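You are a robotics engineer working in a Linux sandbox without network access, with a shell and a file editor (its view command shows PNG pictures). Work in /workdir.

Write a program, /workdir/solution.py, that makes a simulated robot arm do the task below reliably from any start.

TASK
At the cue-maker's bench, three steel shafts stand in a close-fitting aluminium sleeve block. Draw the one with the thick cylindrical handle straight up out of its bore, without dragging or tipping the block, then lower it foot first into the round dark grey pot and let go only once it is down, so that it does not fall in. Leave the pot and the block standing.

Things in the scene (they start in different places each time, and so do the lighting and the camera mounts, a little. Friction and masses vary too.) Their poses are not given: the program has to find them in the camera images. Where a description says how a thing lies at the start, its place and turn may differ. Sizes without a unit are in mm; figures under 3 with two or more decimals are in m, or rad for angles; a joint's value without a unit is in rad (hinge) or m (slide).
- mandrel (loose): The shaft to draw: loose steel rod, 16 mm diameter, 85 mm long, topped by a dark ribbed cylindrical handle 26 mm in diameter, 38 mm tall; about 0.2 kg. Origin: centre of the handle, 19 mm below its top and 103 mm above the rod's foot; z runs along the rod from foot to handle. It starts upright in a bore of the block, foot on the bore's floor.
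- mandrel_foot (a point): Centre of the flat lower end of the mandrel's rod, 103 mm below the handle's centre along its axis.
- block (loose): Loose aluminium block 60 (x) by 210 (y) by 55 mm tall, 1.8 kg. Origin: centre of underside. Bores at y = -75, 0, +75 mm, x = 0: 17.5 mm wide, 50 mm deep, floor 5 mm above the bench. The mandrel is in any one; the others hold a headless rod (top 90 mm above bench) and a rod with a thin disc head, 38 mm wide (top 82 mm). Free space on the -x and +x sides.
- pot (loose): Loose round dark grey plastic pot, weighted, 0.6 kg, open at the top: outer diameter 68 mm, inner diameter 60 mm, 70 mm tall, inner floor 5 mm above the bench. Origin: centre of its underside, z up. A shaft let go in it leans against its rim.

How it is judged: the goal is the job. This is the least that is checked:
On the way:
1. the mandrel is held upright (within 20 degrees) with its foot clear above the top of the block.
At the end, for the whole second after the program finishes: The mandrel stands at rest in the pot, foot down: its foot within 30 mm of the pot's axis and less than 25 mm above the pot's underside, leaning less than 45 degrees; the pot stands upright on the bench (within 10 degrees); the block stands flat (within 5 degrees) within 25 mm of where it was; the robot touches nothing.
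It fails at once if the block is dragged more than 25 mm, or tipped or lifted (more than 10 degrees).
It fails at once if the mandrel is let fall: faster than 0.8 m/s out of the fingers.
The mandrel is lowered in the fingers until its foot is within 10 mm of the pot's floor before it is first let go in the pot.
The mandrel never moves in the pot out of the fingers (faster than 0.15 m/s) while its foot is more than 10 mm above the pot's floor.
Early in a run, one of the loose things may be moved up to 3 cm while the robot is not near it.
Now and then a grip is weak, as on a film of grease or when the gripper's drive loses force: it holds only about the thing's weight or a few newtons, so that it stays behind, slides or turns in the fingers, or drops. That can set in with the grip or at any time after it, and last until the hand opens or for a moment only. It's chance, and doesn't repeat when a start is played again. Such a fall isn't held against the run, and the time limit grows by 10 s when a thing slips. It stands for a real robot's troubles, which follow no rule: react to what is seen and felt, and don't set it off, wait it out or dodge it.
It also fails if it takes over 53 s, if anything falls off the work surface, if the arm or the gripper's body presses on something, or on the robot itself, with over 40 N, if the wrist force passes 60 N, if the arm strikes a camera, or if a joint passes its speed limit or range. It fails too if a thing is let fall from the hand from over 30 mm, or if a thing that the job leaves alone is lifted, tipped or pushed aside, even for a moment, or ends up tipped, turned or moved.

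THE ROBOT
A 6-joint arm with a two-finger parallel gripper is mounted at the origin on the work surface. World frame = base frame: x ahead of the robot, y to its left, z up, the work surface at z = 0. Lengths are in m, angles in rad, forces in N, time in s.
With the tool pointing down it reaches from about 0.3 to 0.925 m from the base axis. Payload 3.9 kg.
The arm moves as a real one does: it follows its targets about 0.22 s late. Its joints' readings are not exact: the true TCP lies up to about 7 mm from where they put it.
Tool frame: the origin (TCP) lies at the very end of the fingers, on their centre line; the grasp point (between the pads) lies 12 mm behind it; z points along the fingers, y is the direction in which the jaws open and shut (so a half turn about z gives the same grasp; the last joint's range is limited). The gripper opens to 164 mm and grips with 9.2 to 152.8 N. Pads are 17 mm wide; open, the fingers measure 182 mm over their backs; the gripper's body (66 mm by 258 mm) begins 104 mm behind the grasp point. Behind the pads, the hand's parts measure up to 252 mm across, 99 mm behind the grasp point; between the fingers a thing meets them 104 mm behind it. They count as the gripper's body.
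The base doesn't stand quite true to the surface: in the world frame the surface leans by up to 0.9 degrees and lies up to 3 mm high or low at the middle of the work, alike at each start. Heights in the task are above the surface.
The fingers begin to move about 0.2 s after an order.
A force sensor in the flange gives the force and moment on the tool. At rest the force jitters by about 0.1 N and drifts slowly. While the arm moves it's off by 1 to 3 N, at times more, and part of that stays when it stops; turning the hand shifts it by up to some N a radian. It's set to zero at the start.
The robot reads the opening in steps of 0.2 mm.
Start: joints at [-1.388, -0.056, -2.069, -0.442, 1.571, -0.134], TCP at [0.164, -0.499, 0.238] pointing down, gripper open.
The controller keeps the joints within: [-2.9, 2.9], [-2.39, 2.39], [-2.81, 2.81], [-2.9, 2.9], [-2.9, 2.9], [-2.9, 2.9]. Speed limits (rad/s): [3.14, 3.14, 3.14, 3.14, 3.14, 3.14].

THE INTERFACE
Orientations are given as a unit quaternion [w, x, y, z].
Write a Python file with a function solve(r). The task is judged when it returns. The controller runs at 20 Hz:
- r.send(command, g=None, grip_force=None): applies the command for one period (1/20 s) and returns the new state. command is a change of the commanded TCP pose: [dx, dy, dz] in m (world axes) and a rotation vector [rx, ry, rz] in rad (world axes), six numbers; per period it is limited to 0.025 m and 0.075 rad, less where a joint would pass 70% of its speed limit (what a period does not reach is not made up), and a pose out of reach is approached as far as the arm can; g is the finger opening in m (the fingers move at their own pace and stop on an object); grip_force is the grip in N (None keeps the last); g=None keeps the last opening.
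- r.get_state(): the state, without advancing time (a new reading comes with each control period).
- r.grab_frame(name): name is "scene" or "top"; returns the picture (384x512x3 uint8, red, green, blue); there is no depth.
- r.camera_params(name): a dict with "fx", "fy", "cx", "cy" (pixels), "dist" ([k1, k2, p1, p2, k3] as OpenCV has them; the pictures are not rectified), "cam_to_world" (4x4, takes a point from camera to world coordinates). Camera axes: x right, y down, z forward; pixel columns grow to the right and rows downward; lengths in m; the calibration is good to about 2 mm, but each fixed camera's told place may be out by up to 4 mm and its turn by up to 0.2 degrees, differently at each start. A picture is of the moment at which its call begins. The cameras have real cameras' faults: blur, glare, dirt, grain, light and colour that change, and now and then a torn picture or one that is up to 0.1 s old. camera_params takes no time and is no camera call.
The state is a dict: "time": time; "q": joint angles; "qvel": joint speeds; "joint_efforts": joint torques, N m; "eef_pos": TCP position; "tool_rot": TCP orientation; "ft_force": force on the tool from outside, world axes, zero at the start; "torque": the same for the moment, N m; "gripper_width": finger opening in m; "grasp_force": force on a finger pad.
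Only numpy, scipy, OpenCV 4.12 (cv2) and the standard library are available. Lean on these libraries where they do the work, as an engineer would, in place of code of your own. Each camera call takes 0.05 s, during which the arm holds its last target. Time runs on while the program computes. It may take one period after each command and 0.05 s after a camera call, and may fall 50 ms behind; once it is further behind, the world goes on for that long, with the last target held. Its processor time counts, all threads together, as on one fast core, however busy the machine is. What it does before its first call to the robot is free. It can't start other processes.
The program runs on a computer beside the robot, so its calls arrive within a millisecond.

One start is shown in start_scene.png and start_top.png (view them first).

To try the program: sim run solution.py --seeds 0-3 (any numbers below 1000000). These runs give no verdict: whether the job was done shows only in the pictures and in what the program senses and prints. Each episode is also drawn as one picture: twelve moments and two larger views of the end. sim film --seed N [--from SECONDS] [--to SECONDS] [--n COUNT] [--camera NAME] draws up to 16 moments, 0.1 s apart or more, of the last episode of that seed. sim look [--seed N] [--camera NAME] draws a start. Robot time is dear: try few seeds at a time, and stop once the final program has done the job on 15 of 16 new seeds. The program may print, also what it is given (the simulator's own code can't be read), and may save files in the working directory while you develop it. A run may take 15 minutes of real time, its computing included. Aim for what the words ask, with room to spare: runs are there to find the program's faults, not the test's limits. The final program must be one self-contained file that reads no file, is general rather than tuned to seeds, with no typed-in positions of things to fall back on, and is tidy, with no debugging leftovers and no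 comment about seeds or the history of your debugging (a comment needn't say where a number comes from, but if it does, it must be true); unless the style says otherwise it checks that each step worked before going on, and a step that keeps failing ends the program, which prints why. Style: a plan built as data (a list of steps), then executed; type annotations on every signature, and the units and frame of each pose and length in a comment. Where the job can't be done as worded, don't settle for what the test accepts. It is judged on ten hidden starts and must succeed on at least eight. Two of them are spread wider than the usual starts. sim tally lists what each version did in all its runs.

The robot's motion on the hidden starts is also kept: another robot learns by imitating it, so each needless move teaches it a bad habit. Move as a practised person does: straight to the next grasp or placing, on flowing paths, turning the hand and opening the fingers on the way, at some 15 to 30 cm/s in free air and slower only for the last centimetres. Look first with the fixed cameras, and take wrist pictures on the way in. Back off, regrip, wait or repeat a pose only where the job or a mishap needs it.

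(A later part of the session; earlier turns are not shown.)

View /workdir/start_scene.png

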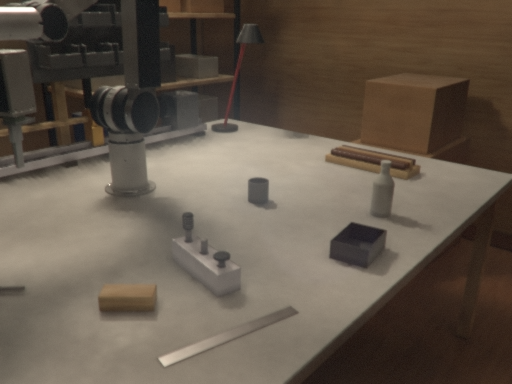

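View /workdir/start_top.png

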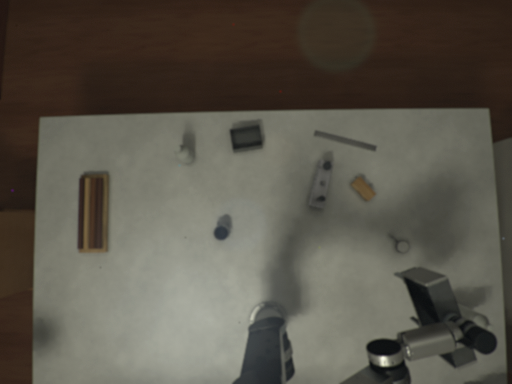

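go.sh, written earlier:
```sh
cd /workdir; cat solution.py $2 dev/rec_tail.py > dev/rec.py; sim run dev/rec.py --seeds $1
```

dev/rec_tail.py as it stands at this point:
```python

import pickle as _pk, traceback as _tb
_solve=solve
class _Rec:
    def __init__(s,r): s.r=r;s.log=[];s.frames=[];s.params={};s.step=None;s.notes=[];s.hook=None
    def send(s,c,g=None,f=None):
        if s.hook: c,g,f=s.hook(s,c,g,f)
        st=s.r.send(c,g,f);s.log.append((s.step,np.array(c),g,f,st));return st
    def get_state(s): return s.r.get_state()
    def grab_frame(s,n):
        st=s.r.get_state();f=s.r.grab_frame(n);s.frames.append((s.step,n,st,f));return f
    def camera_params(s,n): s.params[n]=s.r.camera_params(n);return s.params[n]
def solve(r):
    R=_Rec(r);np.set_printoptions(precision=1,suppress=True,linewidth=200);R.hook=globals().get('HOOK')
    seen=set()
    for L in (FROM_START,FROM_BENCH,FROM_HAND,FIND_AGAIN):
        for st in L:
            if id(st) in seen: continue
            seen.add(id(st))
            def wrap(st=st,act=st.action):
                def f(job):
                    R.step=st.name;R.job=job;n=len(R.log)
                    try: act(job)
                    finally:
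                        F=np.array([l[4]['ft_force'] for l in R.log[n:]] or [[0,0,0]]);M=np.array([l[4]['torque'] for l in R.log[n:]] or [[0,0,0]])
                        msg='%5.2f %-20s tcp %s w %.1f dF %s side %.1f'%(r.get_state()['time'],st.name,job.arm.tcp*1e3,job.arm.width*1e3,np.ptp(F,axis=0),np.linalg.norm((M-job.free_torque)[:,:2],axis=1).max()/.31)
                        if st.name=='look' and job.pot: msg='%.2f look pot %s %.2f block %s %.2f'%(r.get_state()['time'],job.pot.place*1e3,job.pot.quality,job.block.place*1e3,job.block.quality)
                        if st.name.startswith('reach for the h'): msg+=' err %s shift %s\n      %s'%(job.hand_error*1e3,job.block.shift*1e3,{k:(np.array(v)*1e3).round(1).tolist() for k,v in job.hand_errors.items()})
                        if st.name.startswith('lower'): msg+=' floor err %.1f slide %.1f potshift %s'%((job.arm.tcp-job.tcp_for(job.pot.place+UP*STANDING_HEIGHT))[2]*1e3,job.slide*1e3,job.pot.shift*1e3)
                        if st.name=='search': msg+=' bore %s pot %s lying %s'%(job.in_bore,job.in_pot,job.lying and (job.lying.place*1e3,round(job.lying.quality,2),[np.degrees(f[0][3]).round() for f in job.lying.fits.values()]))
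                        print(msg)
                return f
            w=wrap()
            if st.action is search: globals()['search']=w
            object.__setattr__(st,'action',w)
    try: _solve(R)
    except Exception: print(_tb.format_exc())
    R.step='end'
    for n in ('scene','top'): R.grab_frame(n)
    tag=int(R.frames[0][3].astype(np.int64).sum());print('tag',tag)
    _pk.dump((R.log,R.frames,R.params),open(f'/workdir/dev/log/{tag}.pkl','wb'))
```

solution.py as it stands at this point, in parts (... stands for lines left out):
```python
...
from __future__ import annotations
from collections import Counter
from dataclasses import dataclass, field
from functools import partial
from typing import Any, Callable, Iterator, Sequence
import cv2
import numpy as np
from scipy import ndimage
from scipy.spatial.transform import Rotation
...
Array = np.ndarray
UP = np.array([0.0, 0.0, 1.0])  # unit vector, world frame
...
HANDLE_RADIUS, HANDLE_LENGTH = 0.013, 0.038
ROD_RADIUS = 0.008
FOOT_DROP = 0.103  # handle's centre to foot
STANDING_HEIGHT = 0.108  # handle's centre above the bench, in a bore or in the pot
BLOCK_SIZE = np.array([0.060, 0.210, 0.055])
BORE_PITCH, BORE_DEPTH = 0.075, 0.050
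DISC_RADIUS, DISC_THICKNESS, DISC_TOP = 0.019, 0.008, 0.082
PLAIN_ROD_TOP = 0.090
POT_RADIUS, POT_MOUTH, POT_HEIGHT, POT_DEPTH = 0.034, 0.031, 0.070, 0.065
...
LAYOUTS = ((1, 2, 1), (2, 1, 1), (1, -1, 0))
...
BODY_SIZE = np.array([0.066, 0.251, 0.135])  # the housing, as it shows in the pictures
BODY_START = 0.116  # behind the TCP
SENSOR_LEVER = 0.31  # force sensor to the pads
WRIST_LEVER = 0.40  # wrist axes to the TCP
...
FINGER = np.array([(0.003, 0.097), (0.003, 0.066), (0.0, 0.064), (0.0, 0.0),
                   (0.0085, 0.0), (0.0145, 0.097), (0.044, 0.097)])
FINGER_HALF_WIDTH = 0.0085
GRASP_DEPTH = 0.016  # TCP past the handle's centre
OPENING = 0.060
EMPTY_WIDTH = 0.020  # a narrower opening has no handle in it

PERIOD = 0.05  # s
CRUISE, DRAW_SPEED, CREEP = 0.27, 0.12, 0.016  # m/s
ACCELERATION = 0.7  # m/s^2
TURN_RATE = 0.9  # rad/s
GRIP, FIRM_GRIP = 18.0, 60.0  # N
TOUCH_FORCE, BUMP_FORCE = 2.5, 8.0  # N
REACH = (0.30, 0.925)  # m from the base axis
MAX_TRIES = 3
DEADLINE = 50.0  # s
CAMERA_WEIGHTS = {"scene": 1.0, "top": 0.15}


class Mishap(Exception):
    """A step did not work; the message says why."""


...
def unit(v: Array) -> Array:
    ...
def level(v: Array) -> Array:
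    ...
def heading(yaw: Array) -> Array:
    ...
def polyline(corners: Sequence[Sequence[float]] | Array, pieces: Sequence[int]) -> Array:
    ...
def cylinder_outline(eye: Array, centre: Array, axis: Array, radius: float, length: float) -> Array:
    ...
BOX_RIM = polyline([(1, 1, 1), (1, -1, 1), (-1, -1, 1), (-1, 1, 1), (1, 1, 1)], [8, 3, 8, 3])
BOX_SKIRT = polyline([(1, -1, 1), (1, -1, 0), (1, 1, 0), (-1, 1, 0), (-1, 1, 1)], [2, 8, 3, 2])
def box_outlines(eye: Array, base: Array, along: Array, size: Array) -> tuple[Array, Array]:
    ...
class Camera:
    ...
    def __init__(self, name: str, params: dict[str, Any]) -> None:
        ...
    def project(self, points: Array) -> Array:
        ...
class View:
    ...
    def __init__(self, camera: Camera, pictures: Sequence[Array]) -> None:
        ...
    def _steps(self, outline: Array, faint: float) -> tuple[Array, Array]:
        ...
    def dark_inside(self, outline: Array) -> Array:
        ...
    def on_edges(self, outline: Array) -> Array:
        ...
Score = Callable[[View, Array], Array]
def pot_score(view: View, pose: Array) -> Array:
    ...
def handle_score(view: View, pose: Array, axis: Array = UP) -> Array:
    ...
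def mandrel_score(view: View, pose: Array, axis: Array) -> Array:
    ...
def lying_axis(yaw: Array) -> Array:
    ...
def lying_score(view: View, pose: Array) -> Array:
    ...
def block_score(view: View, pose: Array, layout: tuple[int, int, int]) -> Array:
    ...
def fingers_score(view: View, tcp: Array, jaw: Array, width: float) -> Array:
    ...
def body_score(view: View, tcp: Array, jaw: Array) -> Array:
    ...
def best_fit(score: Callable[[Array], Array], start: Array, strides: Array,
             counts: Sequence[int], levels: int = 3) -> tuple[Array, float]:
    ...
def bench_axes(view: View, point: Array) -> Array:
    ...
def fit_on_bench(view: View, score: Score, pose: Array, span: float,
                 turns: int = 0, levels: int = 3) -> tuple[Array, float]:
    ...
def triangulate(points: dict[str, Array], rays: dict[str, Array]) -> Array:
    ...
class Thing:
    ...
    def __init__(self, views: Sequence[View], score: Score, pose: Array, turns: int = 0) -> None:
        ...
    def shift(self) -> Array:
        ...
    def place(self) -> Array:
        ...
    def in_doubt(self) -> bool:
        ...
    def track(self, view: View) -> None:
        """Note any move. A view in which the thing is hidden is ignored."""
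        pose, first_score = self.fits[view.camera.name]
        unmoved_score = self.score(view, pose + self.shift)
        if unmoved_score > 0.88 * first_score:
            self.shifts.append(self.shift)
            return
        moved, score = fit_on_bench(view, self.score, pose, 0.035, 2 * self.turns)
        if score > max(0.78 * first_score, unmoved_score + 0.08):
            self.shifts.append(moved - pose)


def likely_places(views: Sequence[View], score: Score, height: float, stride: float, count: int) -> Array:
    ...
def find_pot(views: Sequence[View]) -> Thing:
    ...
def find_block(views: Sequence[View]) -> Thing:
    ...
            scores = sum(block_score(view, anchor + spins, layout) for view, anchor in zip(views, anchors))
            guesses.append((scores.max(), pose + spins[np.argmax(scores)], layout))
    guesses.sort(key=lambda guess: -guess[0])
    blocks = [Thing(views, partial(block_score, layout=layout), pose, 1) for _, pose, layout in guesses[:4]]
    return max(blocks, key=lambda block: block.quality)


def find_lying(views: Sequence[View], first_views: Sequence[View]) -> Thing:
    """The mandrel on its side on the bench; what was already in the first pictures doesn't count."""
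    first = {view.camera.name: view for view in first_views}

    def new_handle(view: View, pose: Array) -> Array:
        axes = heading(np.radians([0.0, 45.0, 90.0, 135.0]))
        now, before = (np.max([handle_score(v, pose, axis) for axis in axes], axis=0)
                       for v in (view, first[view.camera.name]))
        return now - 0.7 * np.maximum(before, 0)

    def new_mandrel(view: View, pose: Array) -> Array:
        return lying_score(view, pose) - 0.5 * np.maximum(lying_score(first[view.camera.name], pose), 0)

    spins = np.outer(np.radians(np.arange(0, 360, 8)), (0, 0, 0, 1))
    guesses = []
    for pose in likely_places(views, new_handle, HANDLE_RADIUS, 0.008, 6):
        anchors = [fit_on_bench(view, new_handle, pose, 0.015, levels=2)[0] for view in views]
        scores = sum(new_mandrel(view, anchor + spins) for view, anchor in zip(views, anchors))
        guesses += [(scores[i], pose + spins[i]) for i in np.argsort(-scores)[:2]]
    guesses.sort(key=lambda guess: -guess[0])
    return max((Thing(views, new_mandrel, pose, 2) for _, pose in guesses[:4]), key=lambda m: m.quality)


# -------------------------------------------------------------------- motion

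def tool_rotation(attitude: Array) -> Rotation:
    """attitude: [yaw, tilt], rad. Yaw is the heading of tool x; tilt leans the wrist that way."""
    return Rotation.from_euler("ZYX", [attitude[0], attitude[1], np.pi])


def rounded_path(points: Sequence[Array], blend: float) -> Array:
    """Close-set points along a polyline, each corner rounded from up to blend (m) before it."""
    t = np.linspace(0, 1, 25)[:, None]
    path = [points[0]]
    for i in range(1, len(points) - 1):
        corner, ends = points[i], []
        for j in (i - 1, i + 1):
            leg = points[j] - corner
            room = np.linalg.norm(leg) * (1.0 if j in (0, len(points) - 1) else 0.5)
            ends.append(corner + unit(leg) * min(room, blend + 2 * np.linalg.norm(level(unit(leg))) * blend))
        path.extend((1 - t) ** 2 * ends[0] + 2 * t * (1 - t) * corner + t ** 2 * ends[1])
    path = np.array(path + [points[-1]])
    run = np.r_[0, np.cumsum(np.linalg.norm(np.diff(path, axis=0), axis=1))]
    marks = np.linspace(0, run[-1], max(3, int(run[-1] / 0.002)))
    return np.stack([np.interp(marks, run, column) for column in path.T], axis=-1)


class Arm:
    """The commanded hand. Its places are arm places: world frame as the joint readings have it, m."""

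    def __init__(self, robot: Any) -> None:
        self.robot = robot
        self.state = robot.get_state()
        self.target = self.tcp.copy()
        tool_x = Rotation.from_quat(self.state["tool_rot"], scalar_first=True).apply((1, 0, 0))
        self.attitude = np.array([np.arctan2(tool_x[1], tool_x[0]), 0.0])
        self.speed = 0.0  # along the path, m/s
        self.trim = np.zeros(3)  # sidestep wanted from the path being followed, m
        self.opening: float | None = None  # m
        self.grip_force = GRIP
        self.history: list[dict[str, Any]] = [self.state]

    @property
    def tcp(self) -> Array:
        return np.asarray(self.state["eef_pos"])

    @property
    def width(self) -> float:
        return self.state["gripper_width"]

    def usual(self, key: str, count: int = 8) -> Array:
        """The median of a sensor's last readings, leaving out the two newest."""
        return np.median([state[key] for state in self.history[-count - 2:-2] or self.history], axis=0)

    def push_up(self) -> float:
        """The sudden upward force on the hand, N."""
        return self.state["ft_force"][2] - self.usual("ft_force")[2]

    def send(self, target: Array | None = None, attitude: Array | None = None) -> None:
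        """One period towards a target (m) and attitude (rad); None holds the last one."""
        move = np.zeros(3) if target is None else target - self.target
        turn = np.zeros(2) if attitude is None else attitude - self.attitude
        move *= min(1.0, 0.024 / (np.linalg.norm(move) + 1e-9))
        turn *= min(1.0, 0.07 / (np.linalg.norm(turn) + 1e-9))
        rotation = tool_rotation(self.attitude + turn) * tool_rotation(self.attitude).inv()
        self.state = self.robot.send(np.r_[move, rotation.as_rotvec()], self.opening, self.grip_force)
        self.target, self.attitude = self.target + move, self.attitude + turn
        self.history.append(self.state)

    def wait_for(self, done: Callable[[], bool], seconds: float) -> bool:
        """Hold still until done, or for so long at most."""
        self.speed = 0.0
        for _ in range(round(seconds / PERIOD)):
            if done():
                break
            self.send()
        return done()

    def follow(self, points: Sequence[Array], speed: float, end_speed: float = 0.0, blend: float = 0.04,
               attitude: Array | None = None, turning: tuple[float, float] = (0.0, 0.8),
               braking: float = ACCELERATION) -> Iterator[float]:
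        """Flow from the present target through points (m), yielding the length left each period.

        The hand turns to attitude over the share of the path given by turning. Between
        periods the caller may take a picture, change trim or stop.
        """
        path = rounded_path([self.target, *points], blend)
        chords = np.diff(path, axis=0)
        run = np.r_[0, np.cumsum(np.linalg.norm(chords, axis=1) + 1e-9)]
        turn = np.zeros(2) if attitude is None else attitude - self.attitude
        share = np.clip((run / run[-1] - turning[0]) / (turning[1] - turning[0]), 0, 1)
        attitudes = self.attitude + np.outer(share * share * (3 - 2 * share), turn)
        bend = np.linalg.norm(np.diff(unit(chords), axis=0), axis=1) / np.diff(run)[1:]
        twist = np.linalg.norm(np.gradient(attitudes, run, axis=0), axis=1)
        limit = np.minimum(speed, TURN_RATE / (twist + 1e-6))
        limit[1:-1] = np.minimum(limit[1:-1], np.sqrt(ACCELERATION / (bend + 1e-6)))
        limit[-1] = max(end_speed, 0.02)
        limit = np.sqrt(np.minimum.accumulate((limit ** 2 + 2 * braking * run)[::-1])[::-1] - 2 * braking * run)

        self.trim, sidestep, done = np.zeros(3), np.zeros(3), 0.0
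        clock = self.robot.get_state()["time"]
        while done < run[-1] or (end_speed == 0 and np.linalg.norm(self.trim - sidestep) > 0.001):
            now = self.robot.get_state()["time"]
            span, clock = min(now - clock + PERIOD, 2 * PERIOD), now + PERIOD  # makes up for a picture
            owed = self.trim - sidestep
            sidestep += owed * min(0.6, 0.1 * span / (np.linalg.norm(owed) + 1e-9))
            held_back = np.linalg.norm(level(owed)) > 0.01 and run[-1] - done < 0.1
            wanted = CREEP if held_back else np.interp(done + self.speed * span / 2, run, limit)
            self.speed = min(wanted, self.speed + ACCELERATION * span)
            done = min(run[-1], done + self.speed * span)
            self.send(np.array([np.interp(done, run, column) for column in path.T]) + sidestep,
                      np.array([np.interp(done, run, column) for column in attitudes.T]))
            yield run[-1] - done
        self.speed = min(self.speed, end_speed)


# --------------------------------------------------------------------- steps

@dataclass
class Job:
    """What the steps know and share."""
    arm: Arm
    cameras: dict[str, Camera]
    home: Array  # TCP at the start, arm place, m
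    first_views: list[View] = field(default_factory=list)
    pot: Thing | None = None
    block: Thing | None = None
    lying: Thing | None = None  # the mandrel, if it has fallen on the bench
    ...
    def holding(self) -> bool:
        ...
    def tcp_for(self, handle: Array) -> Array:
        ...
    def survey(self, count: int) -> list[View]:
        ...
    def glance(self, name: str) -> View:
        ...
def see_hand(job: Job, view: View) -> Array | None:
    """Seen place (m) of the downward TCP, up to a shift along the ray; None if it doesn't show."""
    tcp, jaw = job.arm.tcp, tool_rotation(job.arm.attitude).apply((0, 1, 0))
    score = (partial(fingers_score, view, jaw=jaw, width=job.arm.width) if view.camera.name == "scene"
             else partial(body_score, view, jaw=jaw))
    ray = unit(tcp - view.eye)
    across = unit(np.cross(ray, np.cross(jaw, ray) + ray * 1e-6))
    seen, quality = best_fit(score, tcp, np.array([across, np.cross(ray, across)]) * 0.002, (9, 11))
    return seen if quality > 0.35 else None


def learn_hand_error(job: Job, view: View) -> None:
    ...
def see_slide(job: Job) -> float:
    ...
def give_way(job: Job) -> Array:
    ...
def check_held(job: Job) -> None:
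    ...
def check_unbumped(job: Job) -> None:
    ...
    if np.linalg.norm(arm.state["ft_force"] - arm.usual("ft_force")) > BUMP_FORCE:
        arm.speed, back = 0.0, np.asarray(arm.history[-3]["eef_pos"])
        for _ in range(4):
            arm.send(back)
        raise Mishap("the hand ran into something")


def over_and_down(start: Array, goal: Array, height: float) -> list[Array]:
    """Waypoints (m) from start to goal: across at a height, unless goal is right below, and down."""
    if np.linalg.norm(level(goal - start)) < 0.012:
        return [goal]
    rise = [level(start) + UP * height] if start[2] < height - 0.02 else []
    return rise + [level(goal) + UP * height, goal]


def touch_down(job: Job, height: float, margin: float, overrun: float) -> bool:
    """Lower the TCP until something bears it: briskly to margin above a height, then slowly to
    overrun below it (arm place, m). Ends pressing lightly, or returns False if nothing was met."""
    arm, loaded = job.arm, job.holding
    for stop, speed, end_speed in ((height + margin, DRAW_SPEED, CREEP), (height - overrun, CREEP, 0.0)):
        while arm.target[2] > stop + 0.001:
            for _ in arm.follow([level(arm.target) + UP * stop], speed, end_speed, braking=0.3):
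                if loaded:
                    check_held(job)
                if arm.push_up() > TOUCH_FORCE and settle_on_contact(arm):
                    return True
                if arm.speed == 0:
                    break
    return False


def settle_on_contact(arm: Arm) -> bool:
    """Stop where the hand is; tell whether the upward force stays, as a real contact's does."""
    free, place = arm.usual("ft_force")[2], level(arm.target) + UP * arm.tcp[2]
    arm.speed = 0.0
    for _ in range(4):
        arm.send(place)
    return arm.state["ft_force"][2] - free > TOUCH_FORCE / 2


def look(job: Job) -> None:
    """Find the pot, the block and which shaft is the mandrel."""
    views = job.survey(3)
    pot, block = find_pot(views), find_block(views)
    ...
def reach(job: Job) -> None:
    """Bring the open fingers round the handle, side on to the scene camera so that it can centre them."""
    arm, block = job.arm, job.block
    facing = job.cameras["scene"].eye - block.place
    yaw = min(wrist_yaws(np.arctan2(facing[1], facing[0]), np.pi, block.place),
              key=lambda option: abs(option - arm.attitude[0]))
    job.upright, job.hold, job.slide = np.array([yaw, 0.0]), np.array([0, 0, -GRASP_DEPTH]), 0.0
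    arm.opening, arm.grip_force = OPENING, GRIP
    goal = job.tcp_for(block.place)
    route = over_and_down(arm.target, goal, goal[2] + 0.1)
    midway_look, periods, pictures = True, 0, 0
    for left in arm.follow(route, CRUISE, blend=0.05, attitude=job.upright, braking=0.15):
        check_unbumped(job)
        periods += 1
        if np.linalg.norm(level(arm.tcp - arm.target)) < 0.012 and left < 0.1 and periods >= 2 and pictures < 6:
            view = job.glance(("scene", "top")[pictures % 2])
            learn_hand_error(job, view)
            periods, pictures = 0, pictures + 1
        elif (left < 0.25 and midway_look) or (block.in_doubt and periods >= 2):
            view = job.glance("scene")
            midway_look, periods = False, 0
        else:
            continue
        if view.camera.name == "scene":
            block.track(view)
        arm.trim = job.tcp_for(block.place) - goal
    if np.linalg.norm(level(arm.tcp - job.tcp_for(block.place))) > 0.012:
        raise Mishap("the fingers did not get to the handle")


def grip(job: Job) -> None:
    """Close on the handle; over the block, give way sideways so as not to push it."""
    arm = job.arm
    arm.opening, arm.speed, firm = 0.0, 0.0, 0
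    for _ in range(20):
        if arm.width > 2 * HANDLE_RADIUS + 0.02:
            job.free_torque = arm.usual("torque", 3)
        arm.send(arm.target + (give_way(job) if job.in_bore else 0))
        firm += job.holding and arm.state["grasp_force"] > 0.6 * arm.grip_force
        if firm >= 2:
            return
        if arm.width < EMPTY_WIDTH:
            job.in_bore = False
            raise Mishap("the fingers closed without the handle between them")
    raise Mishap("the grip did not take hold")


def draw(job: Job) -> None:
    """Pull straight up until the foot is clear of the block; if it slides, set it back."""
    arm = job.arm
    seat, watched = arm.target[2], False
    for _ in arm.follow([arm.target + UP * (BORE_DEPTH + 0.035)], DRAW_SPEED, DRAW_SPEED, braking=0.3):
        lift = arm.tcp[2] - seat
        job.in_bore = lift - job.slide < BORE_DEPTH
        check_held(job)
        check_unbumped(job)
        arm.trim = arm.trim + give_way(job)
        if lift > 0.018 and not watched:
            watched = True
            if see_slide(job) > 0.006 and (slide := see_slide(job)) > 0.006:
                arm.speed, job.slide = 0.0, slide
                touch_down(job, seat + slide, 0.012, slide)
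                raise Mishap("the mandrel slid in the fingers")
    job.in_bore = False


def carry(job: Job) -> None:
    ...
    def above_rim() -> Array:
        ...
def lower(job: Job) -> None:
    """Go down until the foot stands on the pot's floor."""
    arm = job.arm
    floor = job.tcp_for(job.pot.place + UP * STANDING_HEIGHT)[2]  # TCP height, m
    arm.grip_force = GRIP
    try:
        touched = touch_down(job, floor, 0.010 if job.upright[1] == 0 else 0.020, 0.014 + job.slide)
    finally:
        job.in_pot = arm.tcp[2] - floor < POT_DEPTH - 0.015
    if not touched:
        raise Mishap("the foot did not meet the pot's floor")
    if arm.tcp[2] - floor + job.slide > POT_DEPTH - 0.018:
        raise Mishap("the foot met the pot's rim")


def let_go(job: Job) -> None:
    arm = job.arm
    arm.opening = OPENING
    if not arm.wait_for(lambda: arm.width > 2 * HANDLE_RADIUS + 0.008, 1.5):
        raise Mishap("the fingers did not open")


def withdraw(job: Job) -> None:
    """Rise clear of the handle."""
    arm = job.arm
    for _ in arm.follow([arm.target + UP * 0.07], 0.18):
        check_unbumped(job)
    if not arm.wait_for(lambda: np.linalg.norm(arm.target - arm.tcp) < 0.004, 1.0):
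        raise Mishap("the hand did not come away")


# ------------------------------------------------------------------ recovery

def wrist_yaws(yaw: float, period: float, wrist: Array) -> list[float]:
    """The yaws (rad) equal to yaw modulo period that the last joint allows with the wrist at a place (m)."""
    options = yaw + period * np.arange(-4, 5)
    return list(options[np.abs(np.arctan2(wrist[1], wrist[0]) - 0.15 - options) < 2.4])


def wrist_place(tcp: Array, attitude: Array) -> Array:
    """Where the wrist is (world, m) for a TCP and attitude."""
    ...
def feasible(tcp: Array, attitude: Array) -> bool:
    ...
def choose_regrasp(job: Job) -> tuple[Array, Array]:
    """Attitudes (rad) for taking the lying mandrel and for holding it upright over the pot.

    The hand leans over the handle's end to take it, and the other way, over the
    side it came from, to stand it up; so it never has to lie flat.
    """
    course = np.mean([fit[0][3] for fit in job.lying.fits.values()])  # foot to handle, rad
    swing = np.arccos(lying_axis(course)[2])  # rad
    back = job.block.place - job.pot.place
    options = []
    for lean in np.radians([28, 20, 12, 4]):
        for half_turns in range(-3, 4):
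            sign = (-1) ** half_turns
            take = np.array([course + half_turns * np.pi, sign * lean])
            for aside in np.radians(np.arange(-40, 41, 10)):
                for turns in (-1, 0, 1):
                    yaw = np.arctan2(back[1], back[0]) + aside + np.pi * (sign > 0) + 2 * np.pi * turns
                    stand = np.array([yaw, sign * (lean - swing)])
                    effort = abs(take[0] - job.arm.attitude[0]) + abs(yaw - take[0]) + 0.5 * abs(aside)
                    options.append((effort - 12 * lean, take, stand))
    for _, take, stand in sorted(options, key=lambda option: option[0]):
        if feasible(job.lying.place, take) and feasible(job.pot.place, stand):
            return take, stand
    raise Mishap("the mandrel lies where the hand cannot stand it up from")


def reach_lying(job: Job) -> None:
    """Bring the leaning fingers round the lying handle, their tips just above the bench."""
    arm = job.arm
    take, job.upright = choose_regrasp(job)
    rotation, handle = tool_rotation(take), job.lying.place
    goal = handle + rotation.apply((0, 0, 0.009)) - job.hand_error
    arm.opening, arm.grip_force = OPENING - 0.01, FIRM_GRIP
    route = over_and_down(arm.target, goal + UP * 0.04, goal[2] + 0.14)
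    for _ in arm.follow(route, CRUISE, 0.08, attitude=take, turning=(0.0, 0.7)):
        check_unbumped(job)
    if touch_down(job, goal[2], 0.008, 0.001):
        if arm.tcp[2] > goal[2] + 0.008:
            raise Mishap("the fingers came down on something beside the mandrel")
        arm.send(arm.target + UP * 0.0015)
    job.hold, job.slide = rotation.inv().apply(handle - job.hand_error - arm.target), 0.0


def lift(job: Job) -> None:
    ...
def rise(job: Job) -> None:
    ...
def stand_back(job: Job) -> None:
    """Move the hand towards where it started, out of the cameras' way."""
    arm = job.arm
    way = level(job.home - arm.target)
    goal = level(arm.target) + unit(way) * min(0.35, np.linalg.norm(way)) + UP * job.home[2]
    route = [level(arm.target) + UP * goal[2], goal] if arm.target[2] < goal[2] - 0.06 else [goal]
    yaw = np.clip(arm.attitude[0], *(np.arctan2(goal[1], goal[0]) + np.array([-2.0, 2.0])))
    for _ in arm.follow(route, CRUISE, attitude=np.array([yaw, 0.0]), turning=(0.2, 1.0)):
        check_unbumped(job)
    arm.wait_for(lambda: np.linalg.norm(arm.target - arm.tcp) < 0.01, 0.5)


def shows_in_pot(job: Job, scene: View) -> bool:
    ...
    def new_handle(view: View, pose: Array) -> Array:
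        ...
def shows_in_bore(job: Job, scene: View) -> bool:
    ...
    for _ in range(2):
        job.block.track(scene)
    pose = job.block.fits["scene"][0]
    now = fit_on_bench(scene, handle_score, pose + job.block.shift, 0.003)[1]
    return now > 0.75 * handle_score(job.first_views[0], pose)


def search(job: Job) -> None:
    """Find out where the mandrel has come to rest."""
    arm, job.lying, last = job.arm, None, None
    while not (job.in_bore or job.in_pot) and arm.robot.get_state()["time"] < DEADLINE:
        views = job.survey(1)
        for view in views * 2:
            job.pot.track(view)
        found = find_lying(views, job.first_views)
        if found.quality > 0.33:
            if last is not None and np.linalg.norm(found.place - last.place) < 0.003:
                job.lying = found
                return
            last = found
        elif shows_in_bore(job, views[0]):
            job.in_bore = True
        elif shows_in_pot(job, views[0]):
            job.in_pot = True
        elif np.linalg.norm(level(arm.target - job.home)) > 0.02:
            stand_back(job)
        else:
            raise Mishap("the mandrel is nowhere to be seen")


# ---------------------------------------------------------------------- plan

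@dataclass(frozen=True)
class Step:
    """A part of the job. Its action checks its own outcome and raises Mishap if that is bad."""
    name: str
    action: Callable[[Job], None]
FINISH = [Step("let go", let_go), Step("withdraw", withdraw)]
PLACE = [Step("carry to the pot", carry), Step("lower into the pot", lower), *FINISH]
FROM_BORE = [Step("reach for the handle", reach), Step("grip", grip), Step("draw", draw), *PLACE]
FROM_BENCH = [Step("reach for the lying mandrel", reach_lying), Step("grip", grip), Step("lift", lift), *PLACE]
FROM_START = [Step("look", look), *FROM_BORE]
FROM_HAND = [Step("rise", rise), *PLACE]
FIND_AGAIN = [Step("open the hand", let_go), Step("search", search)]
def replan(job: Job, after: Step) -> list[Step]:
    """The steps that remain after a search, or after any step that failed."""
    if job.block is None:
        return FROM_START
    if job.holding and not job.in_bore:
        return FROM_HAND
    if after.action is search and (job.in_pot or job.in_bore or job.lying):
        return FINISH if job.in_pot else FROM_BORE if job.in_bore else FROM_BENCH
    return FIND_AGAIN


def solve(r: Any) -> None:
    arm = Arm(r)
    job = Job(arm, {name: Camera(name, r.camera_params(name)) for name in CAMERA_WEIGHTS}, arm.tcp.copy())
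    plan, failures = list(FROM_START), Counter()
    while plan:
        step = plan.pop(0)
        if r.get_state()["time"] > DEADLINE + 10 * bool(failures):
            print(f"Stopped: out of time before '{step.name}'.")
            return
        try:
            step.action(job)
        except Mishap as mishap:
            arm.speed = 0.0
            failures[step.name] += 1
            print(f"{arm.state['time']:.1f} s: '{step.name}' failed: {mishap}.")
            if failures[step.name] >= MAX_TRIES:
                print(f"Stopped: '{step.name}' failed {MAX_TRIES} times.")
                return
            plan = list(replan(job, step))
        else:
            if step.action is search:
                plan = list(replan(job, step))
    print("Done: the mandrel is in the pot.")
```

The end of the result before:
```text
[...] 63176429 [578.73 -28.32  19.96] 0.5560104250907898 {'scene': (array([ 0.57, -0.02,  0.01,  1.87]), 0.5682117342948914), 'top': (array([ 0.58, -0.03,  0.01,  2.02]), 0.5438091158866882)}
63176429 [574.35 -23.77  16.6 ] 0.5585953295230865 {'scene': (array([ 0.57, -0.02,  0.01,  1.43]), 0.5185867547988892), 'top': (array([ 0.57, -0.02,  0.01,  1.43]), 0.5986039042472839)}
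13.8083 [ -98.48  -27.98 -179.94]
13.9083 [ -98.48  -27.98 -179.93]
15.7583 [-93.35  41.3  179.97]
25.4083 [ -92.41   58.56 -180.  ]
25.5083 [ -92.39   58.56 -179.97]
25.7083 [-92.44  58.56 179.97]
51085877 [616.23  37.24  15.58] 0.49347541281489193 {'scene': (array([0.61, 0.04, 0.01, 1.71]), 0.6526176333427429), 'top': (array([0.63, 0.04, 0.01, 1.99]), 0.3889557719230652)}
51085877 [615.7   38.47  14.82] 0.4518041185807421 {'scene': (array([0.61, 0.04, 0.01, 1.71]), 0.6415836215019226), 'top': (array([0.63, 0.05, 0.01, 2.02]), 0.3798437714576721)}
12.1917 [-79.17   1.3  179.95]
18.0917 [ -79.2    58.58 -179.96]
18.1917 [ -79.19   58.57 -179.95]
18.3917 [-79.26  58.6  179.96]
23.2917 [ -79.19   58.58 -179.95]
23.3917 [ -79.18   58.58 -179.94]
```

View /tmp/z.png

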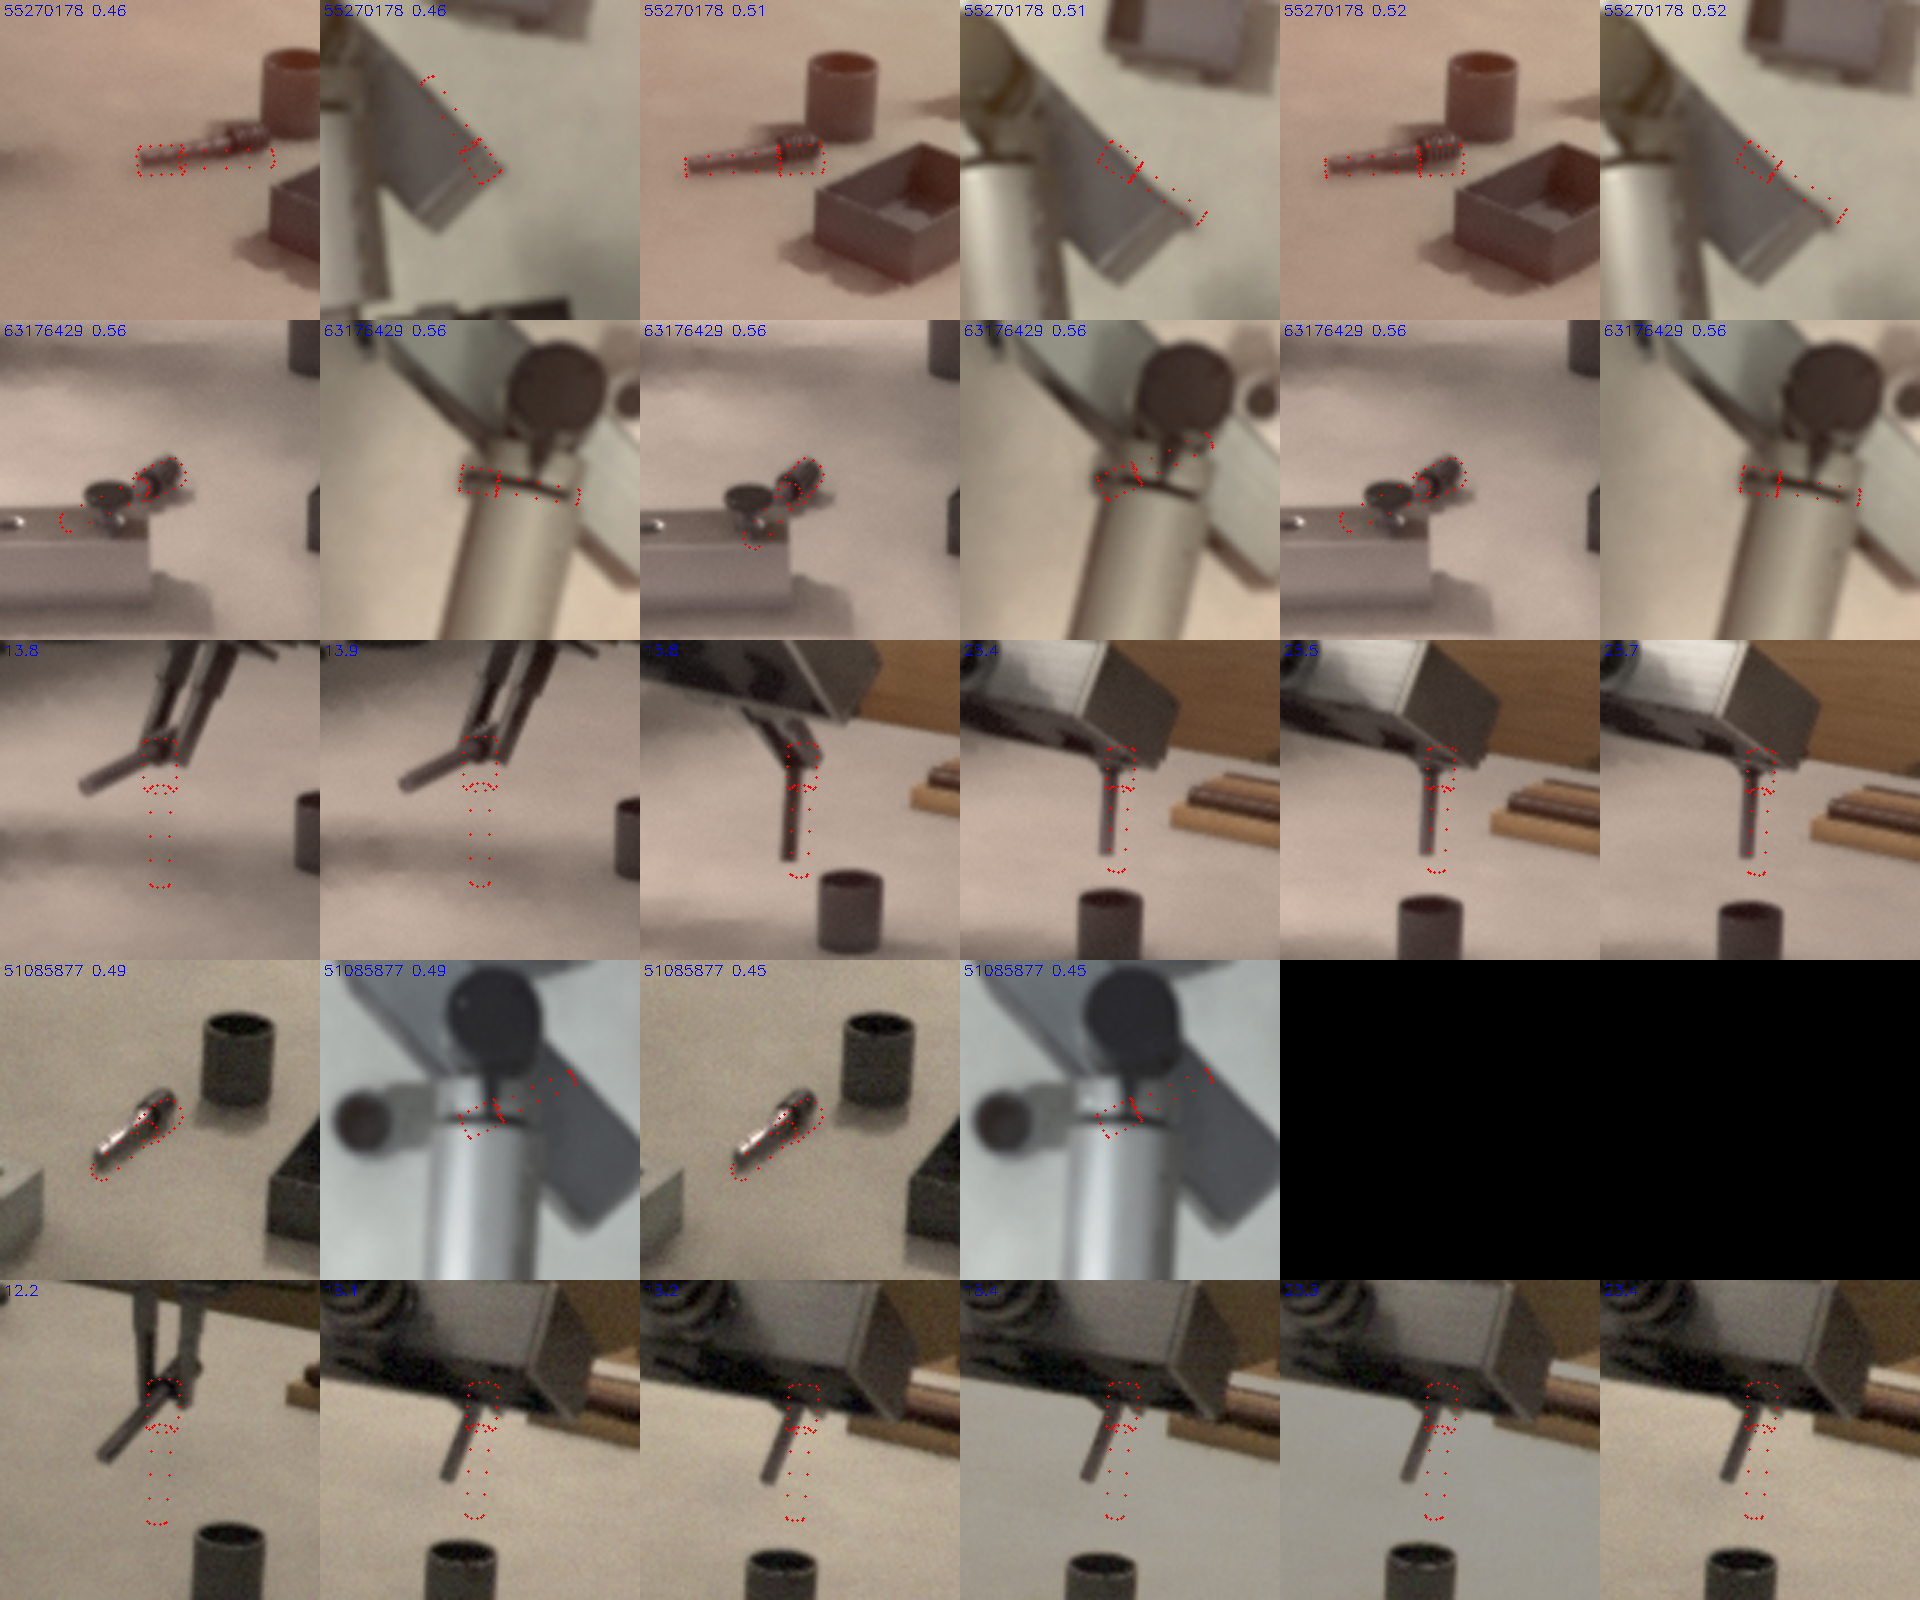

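```bash
cd /workdir; python3 - <<'E'
s=open('solution.py').read()
def between(a,b,new):
    global s
    i=s.index(a);j=s.index(b,i);s=s[:i]+new+s[j:]
def rep(a,b):
    global s
    assert a in s,a
    s=s.replace(a,b)
between("def find_lying","# -------------------------------------------------------------------- motion",'''def find_lying(views: Sequence[View], first_views: Sequence[View], block: Thing, pot: Thing) -> tuple[Array, float]:
    """Seen pose and quality of the mandrel on its side; what the first pictures showed doesn't count.

    The bench's height and each camera's error are interpolated between the block and the pot.
    """
    first = {view.camera.name: view for view in first_views}
    span = level(pot.origin - block.origin)

    def between(at_block: Array, at_pot: Array, pose: Array) -> Array:
        share = np.clip((pose[..., :3] - block.origin) @ span / (span @ span), 0, 1)[..., None]
        return pose + np.r_[at_block, 0] * (1 - share) + np.r_[at_pot, 0] * share

    rises = UP * (block.origin[2] - STANDING_HEIGHT), UP * pot.origin[2]  # of the bench, m

    def novelty(score: Score, view: View, pose: Array) -> Array:
        name = view.camera.name
        errors = (thing.fits[name][0][:3] - thing.origin + rise for thing, rise in zip((block, pot), rises))
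        shown = between(*errors, pose)
        return score(view, shown) - 0.6 * np.maximum(score(first[name], shown), 0)

    def any_handle(view: View, pose: Array) -> Array:
        return np.max([handle_score(view, pose, axis) for axis in heading(np.radians([0.0, 60.0, 120.0]))], axis=0)

    def both_views(pose: Array) -> Array:
        return sum(LYING_WEIGHTS[view.camera.name] * novelty(lying_score, view, pose) for view in views)

    strides = np.diag([0.005, 0.005, 0, np.radians(9)])[[0, 1, 3]]
    fits = [best_fit(both_views, pose, strides, (3, 3, 20))
            for pose in likely_places(views, partial(novelty, any_handle), HANDLE_RADIUS, 0.009, 5)]
    pose, quality = max(fits, key=lambda fit: fit[1])
    return between(*rises, pose), quality


''')
rep('CAMERA_WEIGHTS = {"scene": 1.0, "top": 0.15}','CAMERA_WEIGHTS = {"scene": 1.0, "top": 0.15}  # in triangulation; the scene camera has the finer pixels\nLYING_WEIGHTS = {"scene": 0.4, "top": 0.6}')
rep("DEADLINE = 50.0  # s","DEADLINE = 63.0  # s, with the allowance for a slip")
rep("DEADLINE + 10 * bool(failures)","DEADLINE")
rep("fit_on_bench(view, self.score, pose, 0.035,","fit_on_bench(view, self.score, pose + self.shift, 0.035,")
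rep("    lying: Thing | None = None  # the mandrel, if it has fallen on the bench","    lying: Array | None = None  # seen pose of the handle, if the mandrel has fallen on the bench")
rep("across = unit(np.cross(ray, np.cross(jaw, ray) + ray * 1e-6))","across = unit(jaw - ray * (ray @ jaw))")
between("def over_and_down","def look(",'''def over_and_down(start: Array, goal: Array, height: float) -> list[Array]:
    """Waypoints (m) from start to goal: up if need be, across at a height, and down."""
    rise = [level(start) + UP * height] if start[2] < height - 0.02 else []
    return rise + [level(goal) + UP * height, goal]


def touch_down(job: Job, height: float, margin: float, overrun: float) -> bool:
    """Lower the TCP until something bears it: briskly to margin above a height, then slowly to
    overrun below it (arm place, m). Only a touch felt while going slowly counts."""
    arm, loaded = job.arm, job.holding

    def descend(stop: float, speed: float, end_speed: float) -> bool:
        """Go down to a height (m), unless an upward push comes first."""
        if arm.target[2] > stop:
            for _ in arm.follow([level(arm.target) + UP * stop], speed, end_speed, braking=0.3):
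                if loaded:
                    check_held(job)
                if arm.state["ft_force"][2] - arm.usual("ft_force")[2] > TOUCH_FORCE:
                    return True
        return False

    if descend(height + margin, DRAW_SPEED, CREEP):
        arm.stop(0.001, 10)
    while descend(height - overrun - CREEP * LAG, CREEP, 0.0):
        free = arm.usual("ft_force")[2]
        arm.stop(0.0, 3)
        if arm.history[-3]["ft_force"][2] - free > 0.7 * TOUCH_FORCE:  # it outlasted one reading
            return True
    return False


''')
between("    def push_up","    def send(","")
rep('''    def wait_for(''','''    def stop(self, relief: float, periods: int) -> None:
        """End a vertical move relief (m) above where the lagging hand has got to, and let it settle."""
        place, self.speed = level(self.target) + UP * (self.tcp[2] + relief), 0.0
        for _ in range(periods):
            self.send(place)

    def wait_for(''')
rep("PERIOD = 0.05  # s","PERIOD, LAG = 0.05, 0.22  # s")
rep("""    route = over_and_down(arm.target, goal, goal[2] + 0.1)
""","""    overhead = np.linalg.norm(level(goal - arm.target)) < 0.012 and np.allclose(arm.attitude, job.upright, atol=0.1)
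    route = [goal] if overhead else over_and_down(arm.target, goal, goal[2] + 0.1)
""")
rep('''            raise Mishap("the fingers closed without the handle between them")
    raise''','''            raise Mishap("the fingers closed without the handle between them")
    arm.opening = OPENING
    raise''')
between("        if lift > 0.018","    job.in_bore = False\n\n\ndef carry",'''        if lift > 0.014 and not watched:
            watched = True
            job.slide = see_slide(job) and see_slide(job)  # a slide has to show twice
        if job.in_bore and (job.slide > 0.006 or arm.state["grasp_force"] < 0.4 * GRIP):
            arm.stop(0.0, 4)
            touch_down(job, seat + job.slide, 0.012, job.slide)
            raise Mishap("the grip is too weak")
''')
rep("0.010 if job.upright[1] == 0 else 0.020, 0.014 + job.slide)","margin, margin + 0.003 + job.slide)")
rep("    arm.grip_force = GRIP\n    try:","    margin = 0.009 if job.upright[1] == 0 else 0.018  # m; a mandrel picked off the bench is held less exactly\n    arm.grip_force = GRIP\n    try:")
between("def withdraw","# ------------------------------------------------------------------ recovery",'''def withdraw(job: Job) -> None:
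    """Rise clear of the handle and see that the mandrel has stayed in the pot."""
    arm = job.arm
    clear = job.pot.place[2] + STANDING_HEIGHT + 0.06 + 0.05 * abs(arm.attitude[1])  # TCP height, m
    if arm.target[2] < clear:
        for _ in arm.follow([level(arm.target) + UP * clear], 0.18):
            check_unbumped(job)
        arm.wait_for(lambda: arm.target[2] - arm.tcp[2] < 0.008, 0.5)
    job.in_pot = any(shows_in_pot(job, job.glance("scene")) for _ in range(3))
    if not job.in_pot:
        raise Mishap("the mandrel does not show in the pot")


''')
rep("course = np.mean([fit[0][3] for fit in job.lying.fits.values()])  # foot to handle, rad","course = job.lying[3]  # foot to handle, rad")
rep("feasible(job.lying.place, take)","feasible(job.lying[:3], take)")
between("    rotation, handle = tool_rotation(take)","def lift",'''    job.hold, job.slide = np.array([0, 0, -0.008]), 0.0
    goal = job.lying[:3] - tool_rotation(take).apply(job.hold) - job.hand_error
    arm.opening, arm.grip_force = OPENING - 0.01, FIRM_GRIP
    route = over_and_down(arm.target, goal + UP * 0.045, goal[2] + 0.15)
    for _ in arm.follow(route, CRUISE, 0.08, attitude=take, turning=(0.0, 0.75), braking=0.4):
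        check_unbumped(job)
    if not touch_down(job, goal[2], 0.008, 0.010):
        raise Mishap("the fingers did not meet the bench")
    if arm.tcp[2] > goal[2] + 0.008:
        raise Mishap("the fingers came down on something beside the mandrel")
    arm.stop(0.002, 1)


''')
rep("min(0.35, np.linalg.norm(way))","min(0.42, np.linalg.norm(way))")
rep("route = [level(arm.target) + UP * goal[2], goal] if arm.target[2] < goal[2] - 0.06 else [goal]\n    yaw","route = [level(arm.target) + UP * goal[2], goal] if arm.target[2] < goal[2] - 0.08 else [goal]\n    yaw")
between("def search(","# ---------------------------------------------------------------------- plan",'''def under_arm(job: Job, point: Array) -> bool:
    """Whether the hand may be hiding a point (world, m) from the top camera."""
    ray = job.cameras["top"].eye - point
    sight_line = point + np.outer(job.arm.tcp[2] + np.array([0.12, 0.25, 0.4]), ray / ray[2])
    return bool(np.linalg.norm(level(sight_line - job.arm.tcp), axis=1).min() < 0.15)


def search(job: Job) -> None:
    """Find out where the mandrel has come to rest: in its bore, in the pot or on the bench."""
    arm, job.lying, last = job.arm, None, None
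    if job.in_bore or job.in_pot:
        return
    if np.linalg.norm(level(arm.tcp - job.block.place)) < 0.025 and shows_in_bore(job, job.glance("scene")):
        job.in_bore = True
        return
    stand_back(job)
    while not (job.in_bore or job.in_pot):
        views = job.survey(1)
        for view in views * 2:
            job.pot.track(view)
        pose, quality = find_lying(views, job.first_views, job.block, job.pot)
        if arm.robot.get_state()["time"] > DEADLINE:
            raise Mishap("the mandrel has not come to rest")
        if quality > 0.38 and not under_arm(job, pose[:3]):
            if last is not None and np.linalg.norm((pose - last)[:3]) < 0.003:
                job.lying = pose
                return
            last = pose
        elif shows_in_pot(job, views[0]):
            job.in_pot = True
        elif shows_in_bore(job, views[0]):
            job.in_bore = True
        elif np.linalg.norm(level(arm.target - job.home)) > 0.02:
            stand_back(job)
        else:
            raise Mishap("the mandrel is nowhere to be seen")


''')
rep("(job.in_pot or job.in_bore or job.lying):","(job.in_pot or job.in_bore or job.lying is not None):")
open('solution.py','w').write(s)
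t=open('dev/rec_tail.py').read()
t=t.replace("job.lying and (job.lying.place*1e3,round(job.lying.quality,2),[np.degrees(f[0][3]).round() for f in job.lying.fits.values()])","None if job.lying is None else job.lying*[1e3,1e3,1e3,57.3]")
t=t.replace("def solve(r):","""_fl=find_lying
def find_lying(*a):
    p,q=_fl(*a);print('      lying',p*[1e3,1e3,1e3,57.3],'%.2f'%q);return p,q
def solve(r):""")
open('dev/rec_tail.py','w').write(t)
E
bash dev/go.sh 3-5 dev/hook_drop.py
```

```text
seed 3: ran (28.25 s, 1.5 s of it while the program computed)
  peaks (forces smoothed over 0.04 s; joint_speed as a share of its limit): {'wrist_N': 9.87, 'joint_speed': 0.44}
  printed:
    0.57 look pot [641.7 227.2   1.5] 0.78 block [ 505.5 -135.9  103.4] 0.66
     3.82 reach for the handle tcp [ 502.7 -137.6   95.5] w 60.0 dF [2.5 2.6 2.4] side 0.6 err [3.6 1.6 0.6] shift [0. 0. 0. 0.]
          {'scene': [[2.3, 2.4, 0.2], [2.3, 2.1, -0.2], [2.2, 2.2, -0.0]], 'top': [[6.0, 3.7, -0.3], [6.1, 3.9, -0.3]]}
     4.37 grip                 tcp [ 502.1 -138.    87.6] w 25.5 dF [0.8 0.7 1.4] side 0.1
     5.17 draw                 tcp [ 501.7 -137.9  148.7] w 25.5 dF [1.8 1.5 5.7] side 1.9
     6.62 carry to the pot     tcp [610.5 105.9 214.2] w 31.0 dF [1.9 4.  3. ] side 0.8
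    6.6 s: 'carry to the pot' failed: the mandrel slipped out of the fingers.
     7.07 open the hand        tcp [633.1 159.6 224.7] w 38.4 dF [1.8 3.2 1.9] side 0.9
          lying [665.3 140.3  13.3  58. ] 0.62
          lying [665.3 140.3  13.3  58. ] 0.62
     9.75 search               tcp [ 395.3 -174.4  238.7] w 60.0 dF [2.7 3.  1.8] side 0.5 bore False pot False lying [665.3 140.3  13.3  58. ]
    13.30 reach for the lying mandrel tcp [660.6 135.   18.3] w 50.0 dF [ 3.5  5.2 10.5] side 4.1
    13.3 s: 'reach for the lying mandrel' failed: the fingers came down on something beside the mandrel.
    13.30 open the hand        tcp [660.6 135.   18.3] w 50.0 dF [0 0 0] side 0.0
          lying [665.9 138.7  13.3  58. ] 0.62
          lying [665.3 140.3  13.3  58. ] 0.62
    16.89 search               tcp [ 407.2 -189.   239.6] w 60.0 dF [2.7 4.7 7.6] side 4.0 bore False pot False lying [665.3 140.3  13.3  58. ]
    20.09 reach for the lying mandrel tcp [660.7 135.1  16.9] w 50.0 dF [ 3.3  4.1 10.8] side 4.0
    20.1 s: 'reach for the lying mandrel' failed: the fingers came down on something beside the mandrel.
    20.09 open the hand        tcp [660.7 135.1  16.9] w 50.0 dF [0 0 0] side 0.0
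          lying [665.3 139.2  13.3  57. ] 0.62
          lying [665.3 140.3  13.3  58. ] 0.62
    23.60 search               tcp [ 407.4 -188.8  239.6] w 60.0 dF [2.7 4.9 8.2] side 4.0 bore False pot False lying [665.3 140.3  13.3  58. ]
    26.85 reach for the lying mandrel tcp [660.7 135.1  15.7] w 50.0 dF [ 3.2  4.4 10.9] side 4.0
    26.9 s: 'reach for the lying mandrel' failed: the fingers came down on something beside the mandrel.
    Stopped: 'reach for the lying mandrel' failed 3 times.
    tag 55270178
seed 4: ran (22.68 s, 0.58 s of it while the program computed)
  peaks (forces smoothed over 0.04 s; joint_speed as a share of its limit): {'wrist_N': 33.35, 'joint_speed': 0.52}
  printed:
    0.51 look pot [503.3 304.7   7.5] 0.85 block [ 589.7 -218.6  108.4] 0.62
     3.81 reach for the handle tcp [ 592.4 -225.2   96.6] w 60.0 dF [4.1 1.9 2.4] side 0.7 err [-2.2  6.4  4. ] shift [0. 0. 0. 0.]
          {'scene': [[0.3, 4.0, 6.1], [0.2, 3.8, 5.5], [0.1, 3.9, 5.6]], 'top': [[-2.8, 5.2, -1.4], [0.3, 6.2, -1.2]]}
     4.36 grip                 tcp [ 592.2 -225.5   89.2] w 25.5 dF [0.3 0.8 1.8] side 0.1
     5.16 draw                 tcp [ 592.3 -225.5  151.1] w 25.5 dF [2.5 1.2 5.3] side 2.1
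     6.01 carry to the pot     tcp [ 579.2 -115.8  214.5] w 31.0 dF [1.2 1.8 3.3] side 0.6
    6.0 s: 'carry to the pot' failed: the mandrel slipped out of the fingers.
     6.46 open the hand        tcp [570.3 -61.  214.8] w 38.4 dF [1.1 2.5 0.9] side 0.9
          lying [569.7 -26.   16.   89. ] 0.57
          lying [569.7 -26.   16.   89. ] 0.57
     9.08 search               tcp [ 290.1 -361.6  237.9] w 60.0 dF [3.3 3.  1.6] side 0.5 bore False pot False lying [569.7 -26.   16.   89. ]
    13.18 reach for the lying mandrel tcp [572.2 -36.7   3.5] w 50.0 dF [21.6 13.6 30.1] side 15.1
    13.68 grip                 tcp [571.2 -36.3   5.1] w 26.1 dF [ 5.4  3.3 11. ] side 4.0
    15.23 lift                 tcp [572.1 -37.3 212.5] w 26.1 dF [1.3 3.3 2.4] side 3.0
    17.28 carry to the pot     tcp [526.3 288.9 199.1] w 26.1 dF [2.2 5.1 3.2] side 11.1
    19.83 lower into the pot   tcp [523.8 297.5 100.7] w 26.1 dF [2.  1.8 8.4] side 11.4 floor err -6.7 slide 0.0 potshift [17.7 -7.9  0.   0. ]
    20.13 let go               tcp [523.5 296.8 100.6] w 35.3 dF [0.8 0.5 3.8] side 10.2
    21.28 withdraw             tcp [523.2 296.8 221.4] w 60.0 dF [1.2 1.1 2.9] side 10.5
    Done: the mandrel is in the pot.
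    tag 63176429
seed 5: ran (21.6 s, 0.45 s of it while the program computed)
  peaks (forces smoothed over 0.04 s; joint_speed as a share of its limit): {'wrist_N': 35.79, 'joint_speed': 0.43}
  printed:
    0.51 look pot [640.  146.7   0.6] 0.85 block [ 619.5 -188.5  103.5] 0.67
     3.96 reach for the handle tcp [ 617.9 -192.4   94.2] w 60.0 dF [2.9 2.9 2.3] side 0.8 err [1.8 3.8 1.9] shift [0. 0. 0. 0.]
          {'scene': [[2.0, 3.0, 2.0], [2.0, 3.1, 2.2], [1.8, 3.3, 2.6]], 'top': [[4.2, 5.3, -0.4], [3.9, 5.0, -0.4]]}
     4.51 grip                 tcp [ 617.9 -192.8   86.4] w 25.5 dF [0.7 0.4 1.5] side 0.2
     5.31 draw                 tcp [ 618.1 -192.9  148.3] w 25.5 dF [2.3 1.1 5.2] side 2.3
     6.31 carry to the pot     tcp [607.7 -34.  212. ] w 31.0 dF [2.5 4.8 2.8] side 1.3
    6.3 s: 'carry to the pot' failed: the mandrel slipped out of the fingers.
     6.76 open the hand        tcp [605.2  24.  211.5] w 38.4 dF [0.8 2.9 0.7] side 0.8
          lying [595.6  58.3  12.2 100. ] 0.66
          lying [595.6  58.3  12.2 102. ] 0.66
     9.25 search               tcp [ 339.4 -289.4  237.4] w 60.0 dF [1.8 2.9 1.6] side 0.5 bore False pot False lying [595.6  58.3  12.2 102. ]
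    13.15 reach for the lying mandrel tcp [595.   50.4   4.4] w 50.0 dF [23.3 10.9 31.3] side 15.6
    13.65 grip                 tcp [594.   50.6   6.1] w 25.1 dF [ 6.5  2.5 10.5] side 3.8
    15.15 lift                 tcp [595.   49.7 205.9] w 25.1 dF [2.1 3.2 4.5] side 2.9
    16.70 carry to the pot     tcp [610.5 153.7 194.9] w 25.1 dF [2.4 6.7 2.7] side 11.2
    18.60 lower into the pot   tcp [612.6 161.3 106.3] w 25.5 dF [ 4.4  1.6 14.5] side 11.3 floor err 3.8 slide 0.0 potshift [-25.6  11.7   0.    0. ]
    18.90 let go               tcp [611.3 161.1 105.9] w 34.7 dF [ 2.6  1.2 10. ] side 10.2
    19.15 withdraw             tcp [611.1 161.  106.5] w 59.6 dF [0.3 0.3 0.2] side 10.2
    19.1 s: 'withdraw' failed: the hand ran into something.
    19.15 open the hand        tcp [611.1 161.  106.5] w 59.6 dF [0 0 0] side 3.1
    19.15 search               tcp [611.1 161.  106.5] w 59.6 dF [0 0 0] side 3.1 bore False pot True lying None
    19.15 let go               tcp [611.1 161.  106.5] w 59.6 dF [0 0 0] side 3.1
    20.20 withdraw             tcp [612.2 160.6 213.6] w 60.0 dF [1.1 1.1 3.2] side 10.6
    Done: the mandrel is in the pot.
    tag 51085877
seed 3 drawn, picture: /workdir/pics/film_14_3.png
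seed 4 drawn, picture: /workdir/pics/film_14_4.png
seed 5 drawn, picture: /workdir/pics/film_14_5.png
3 run
```

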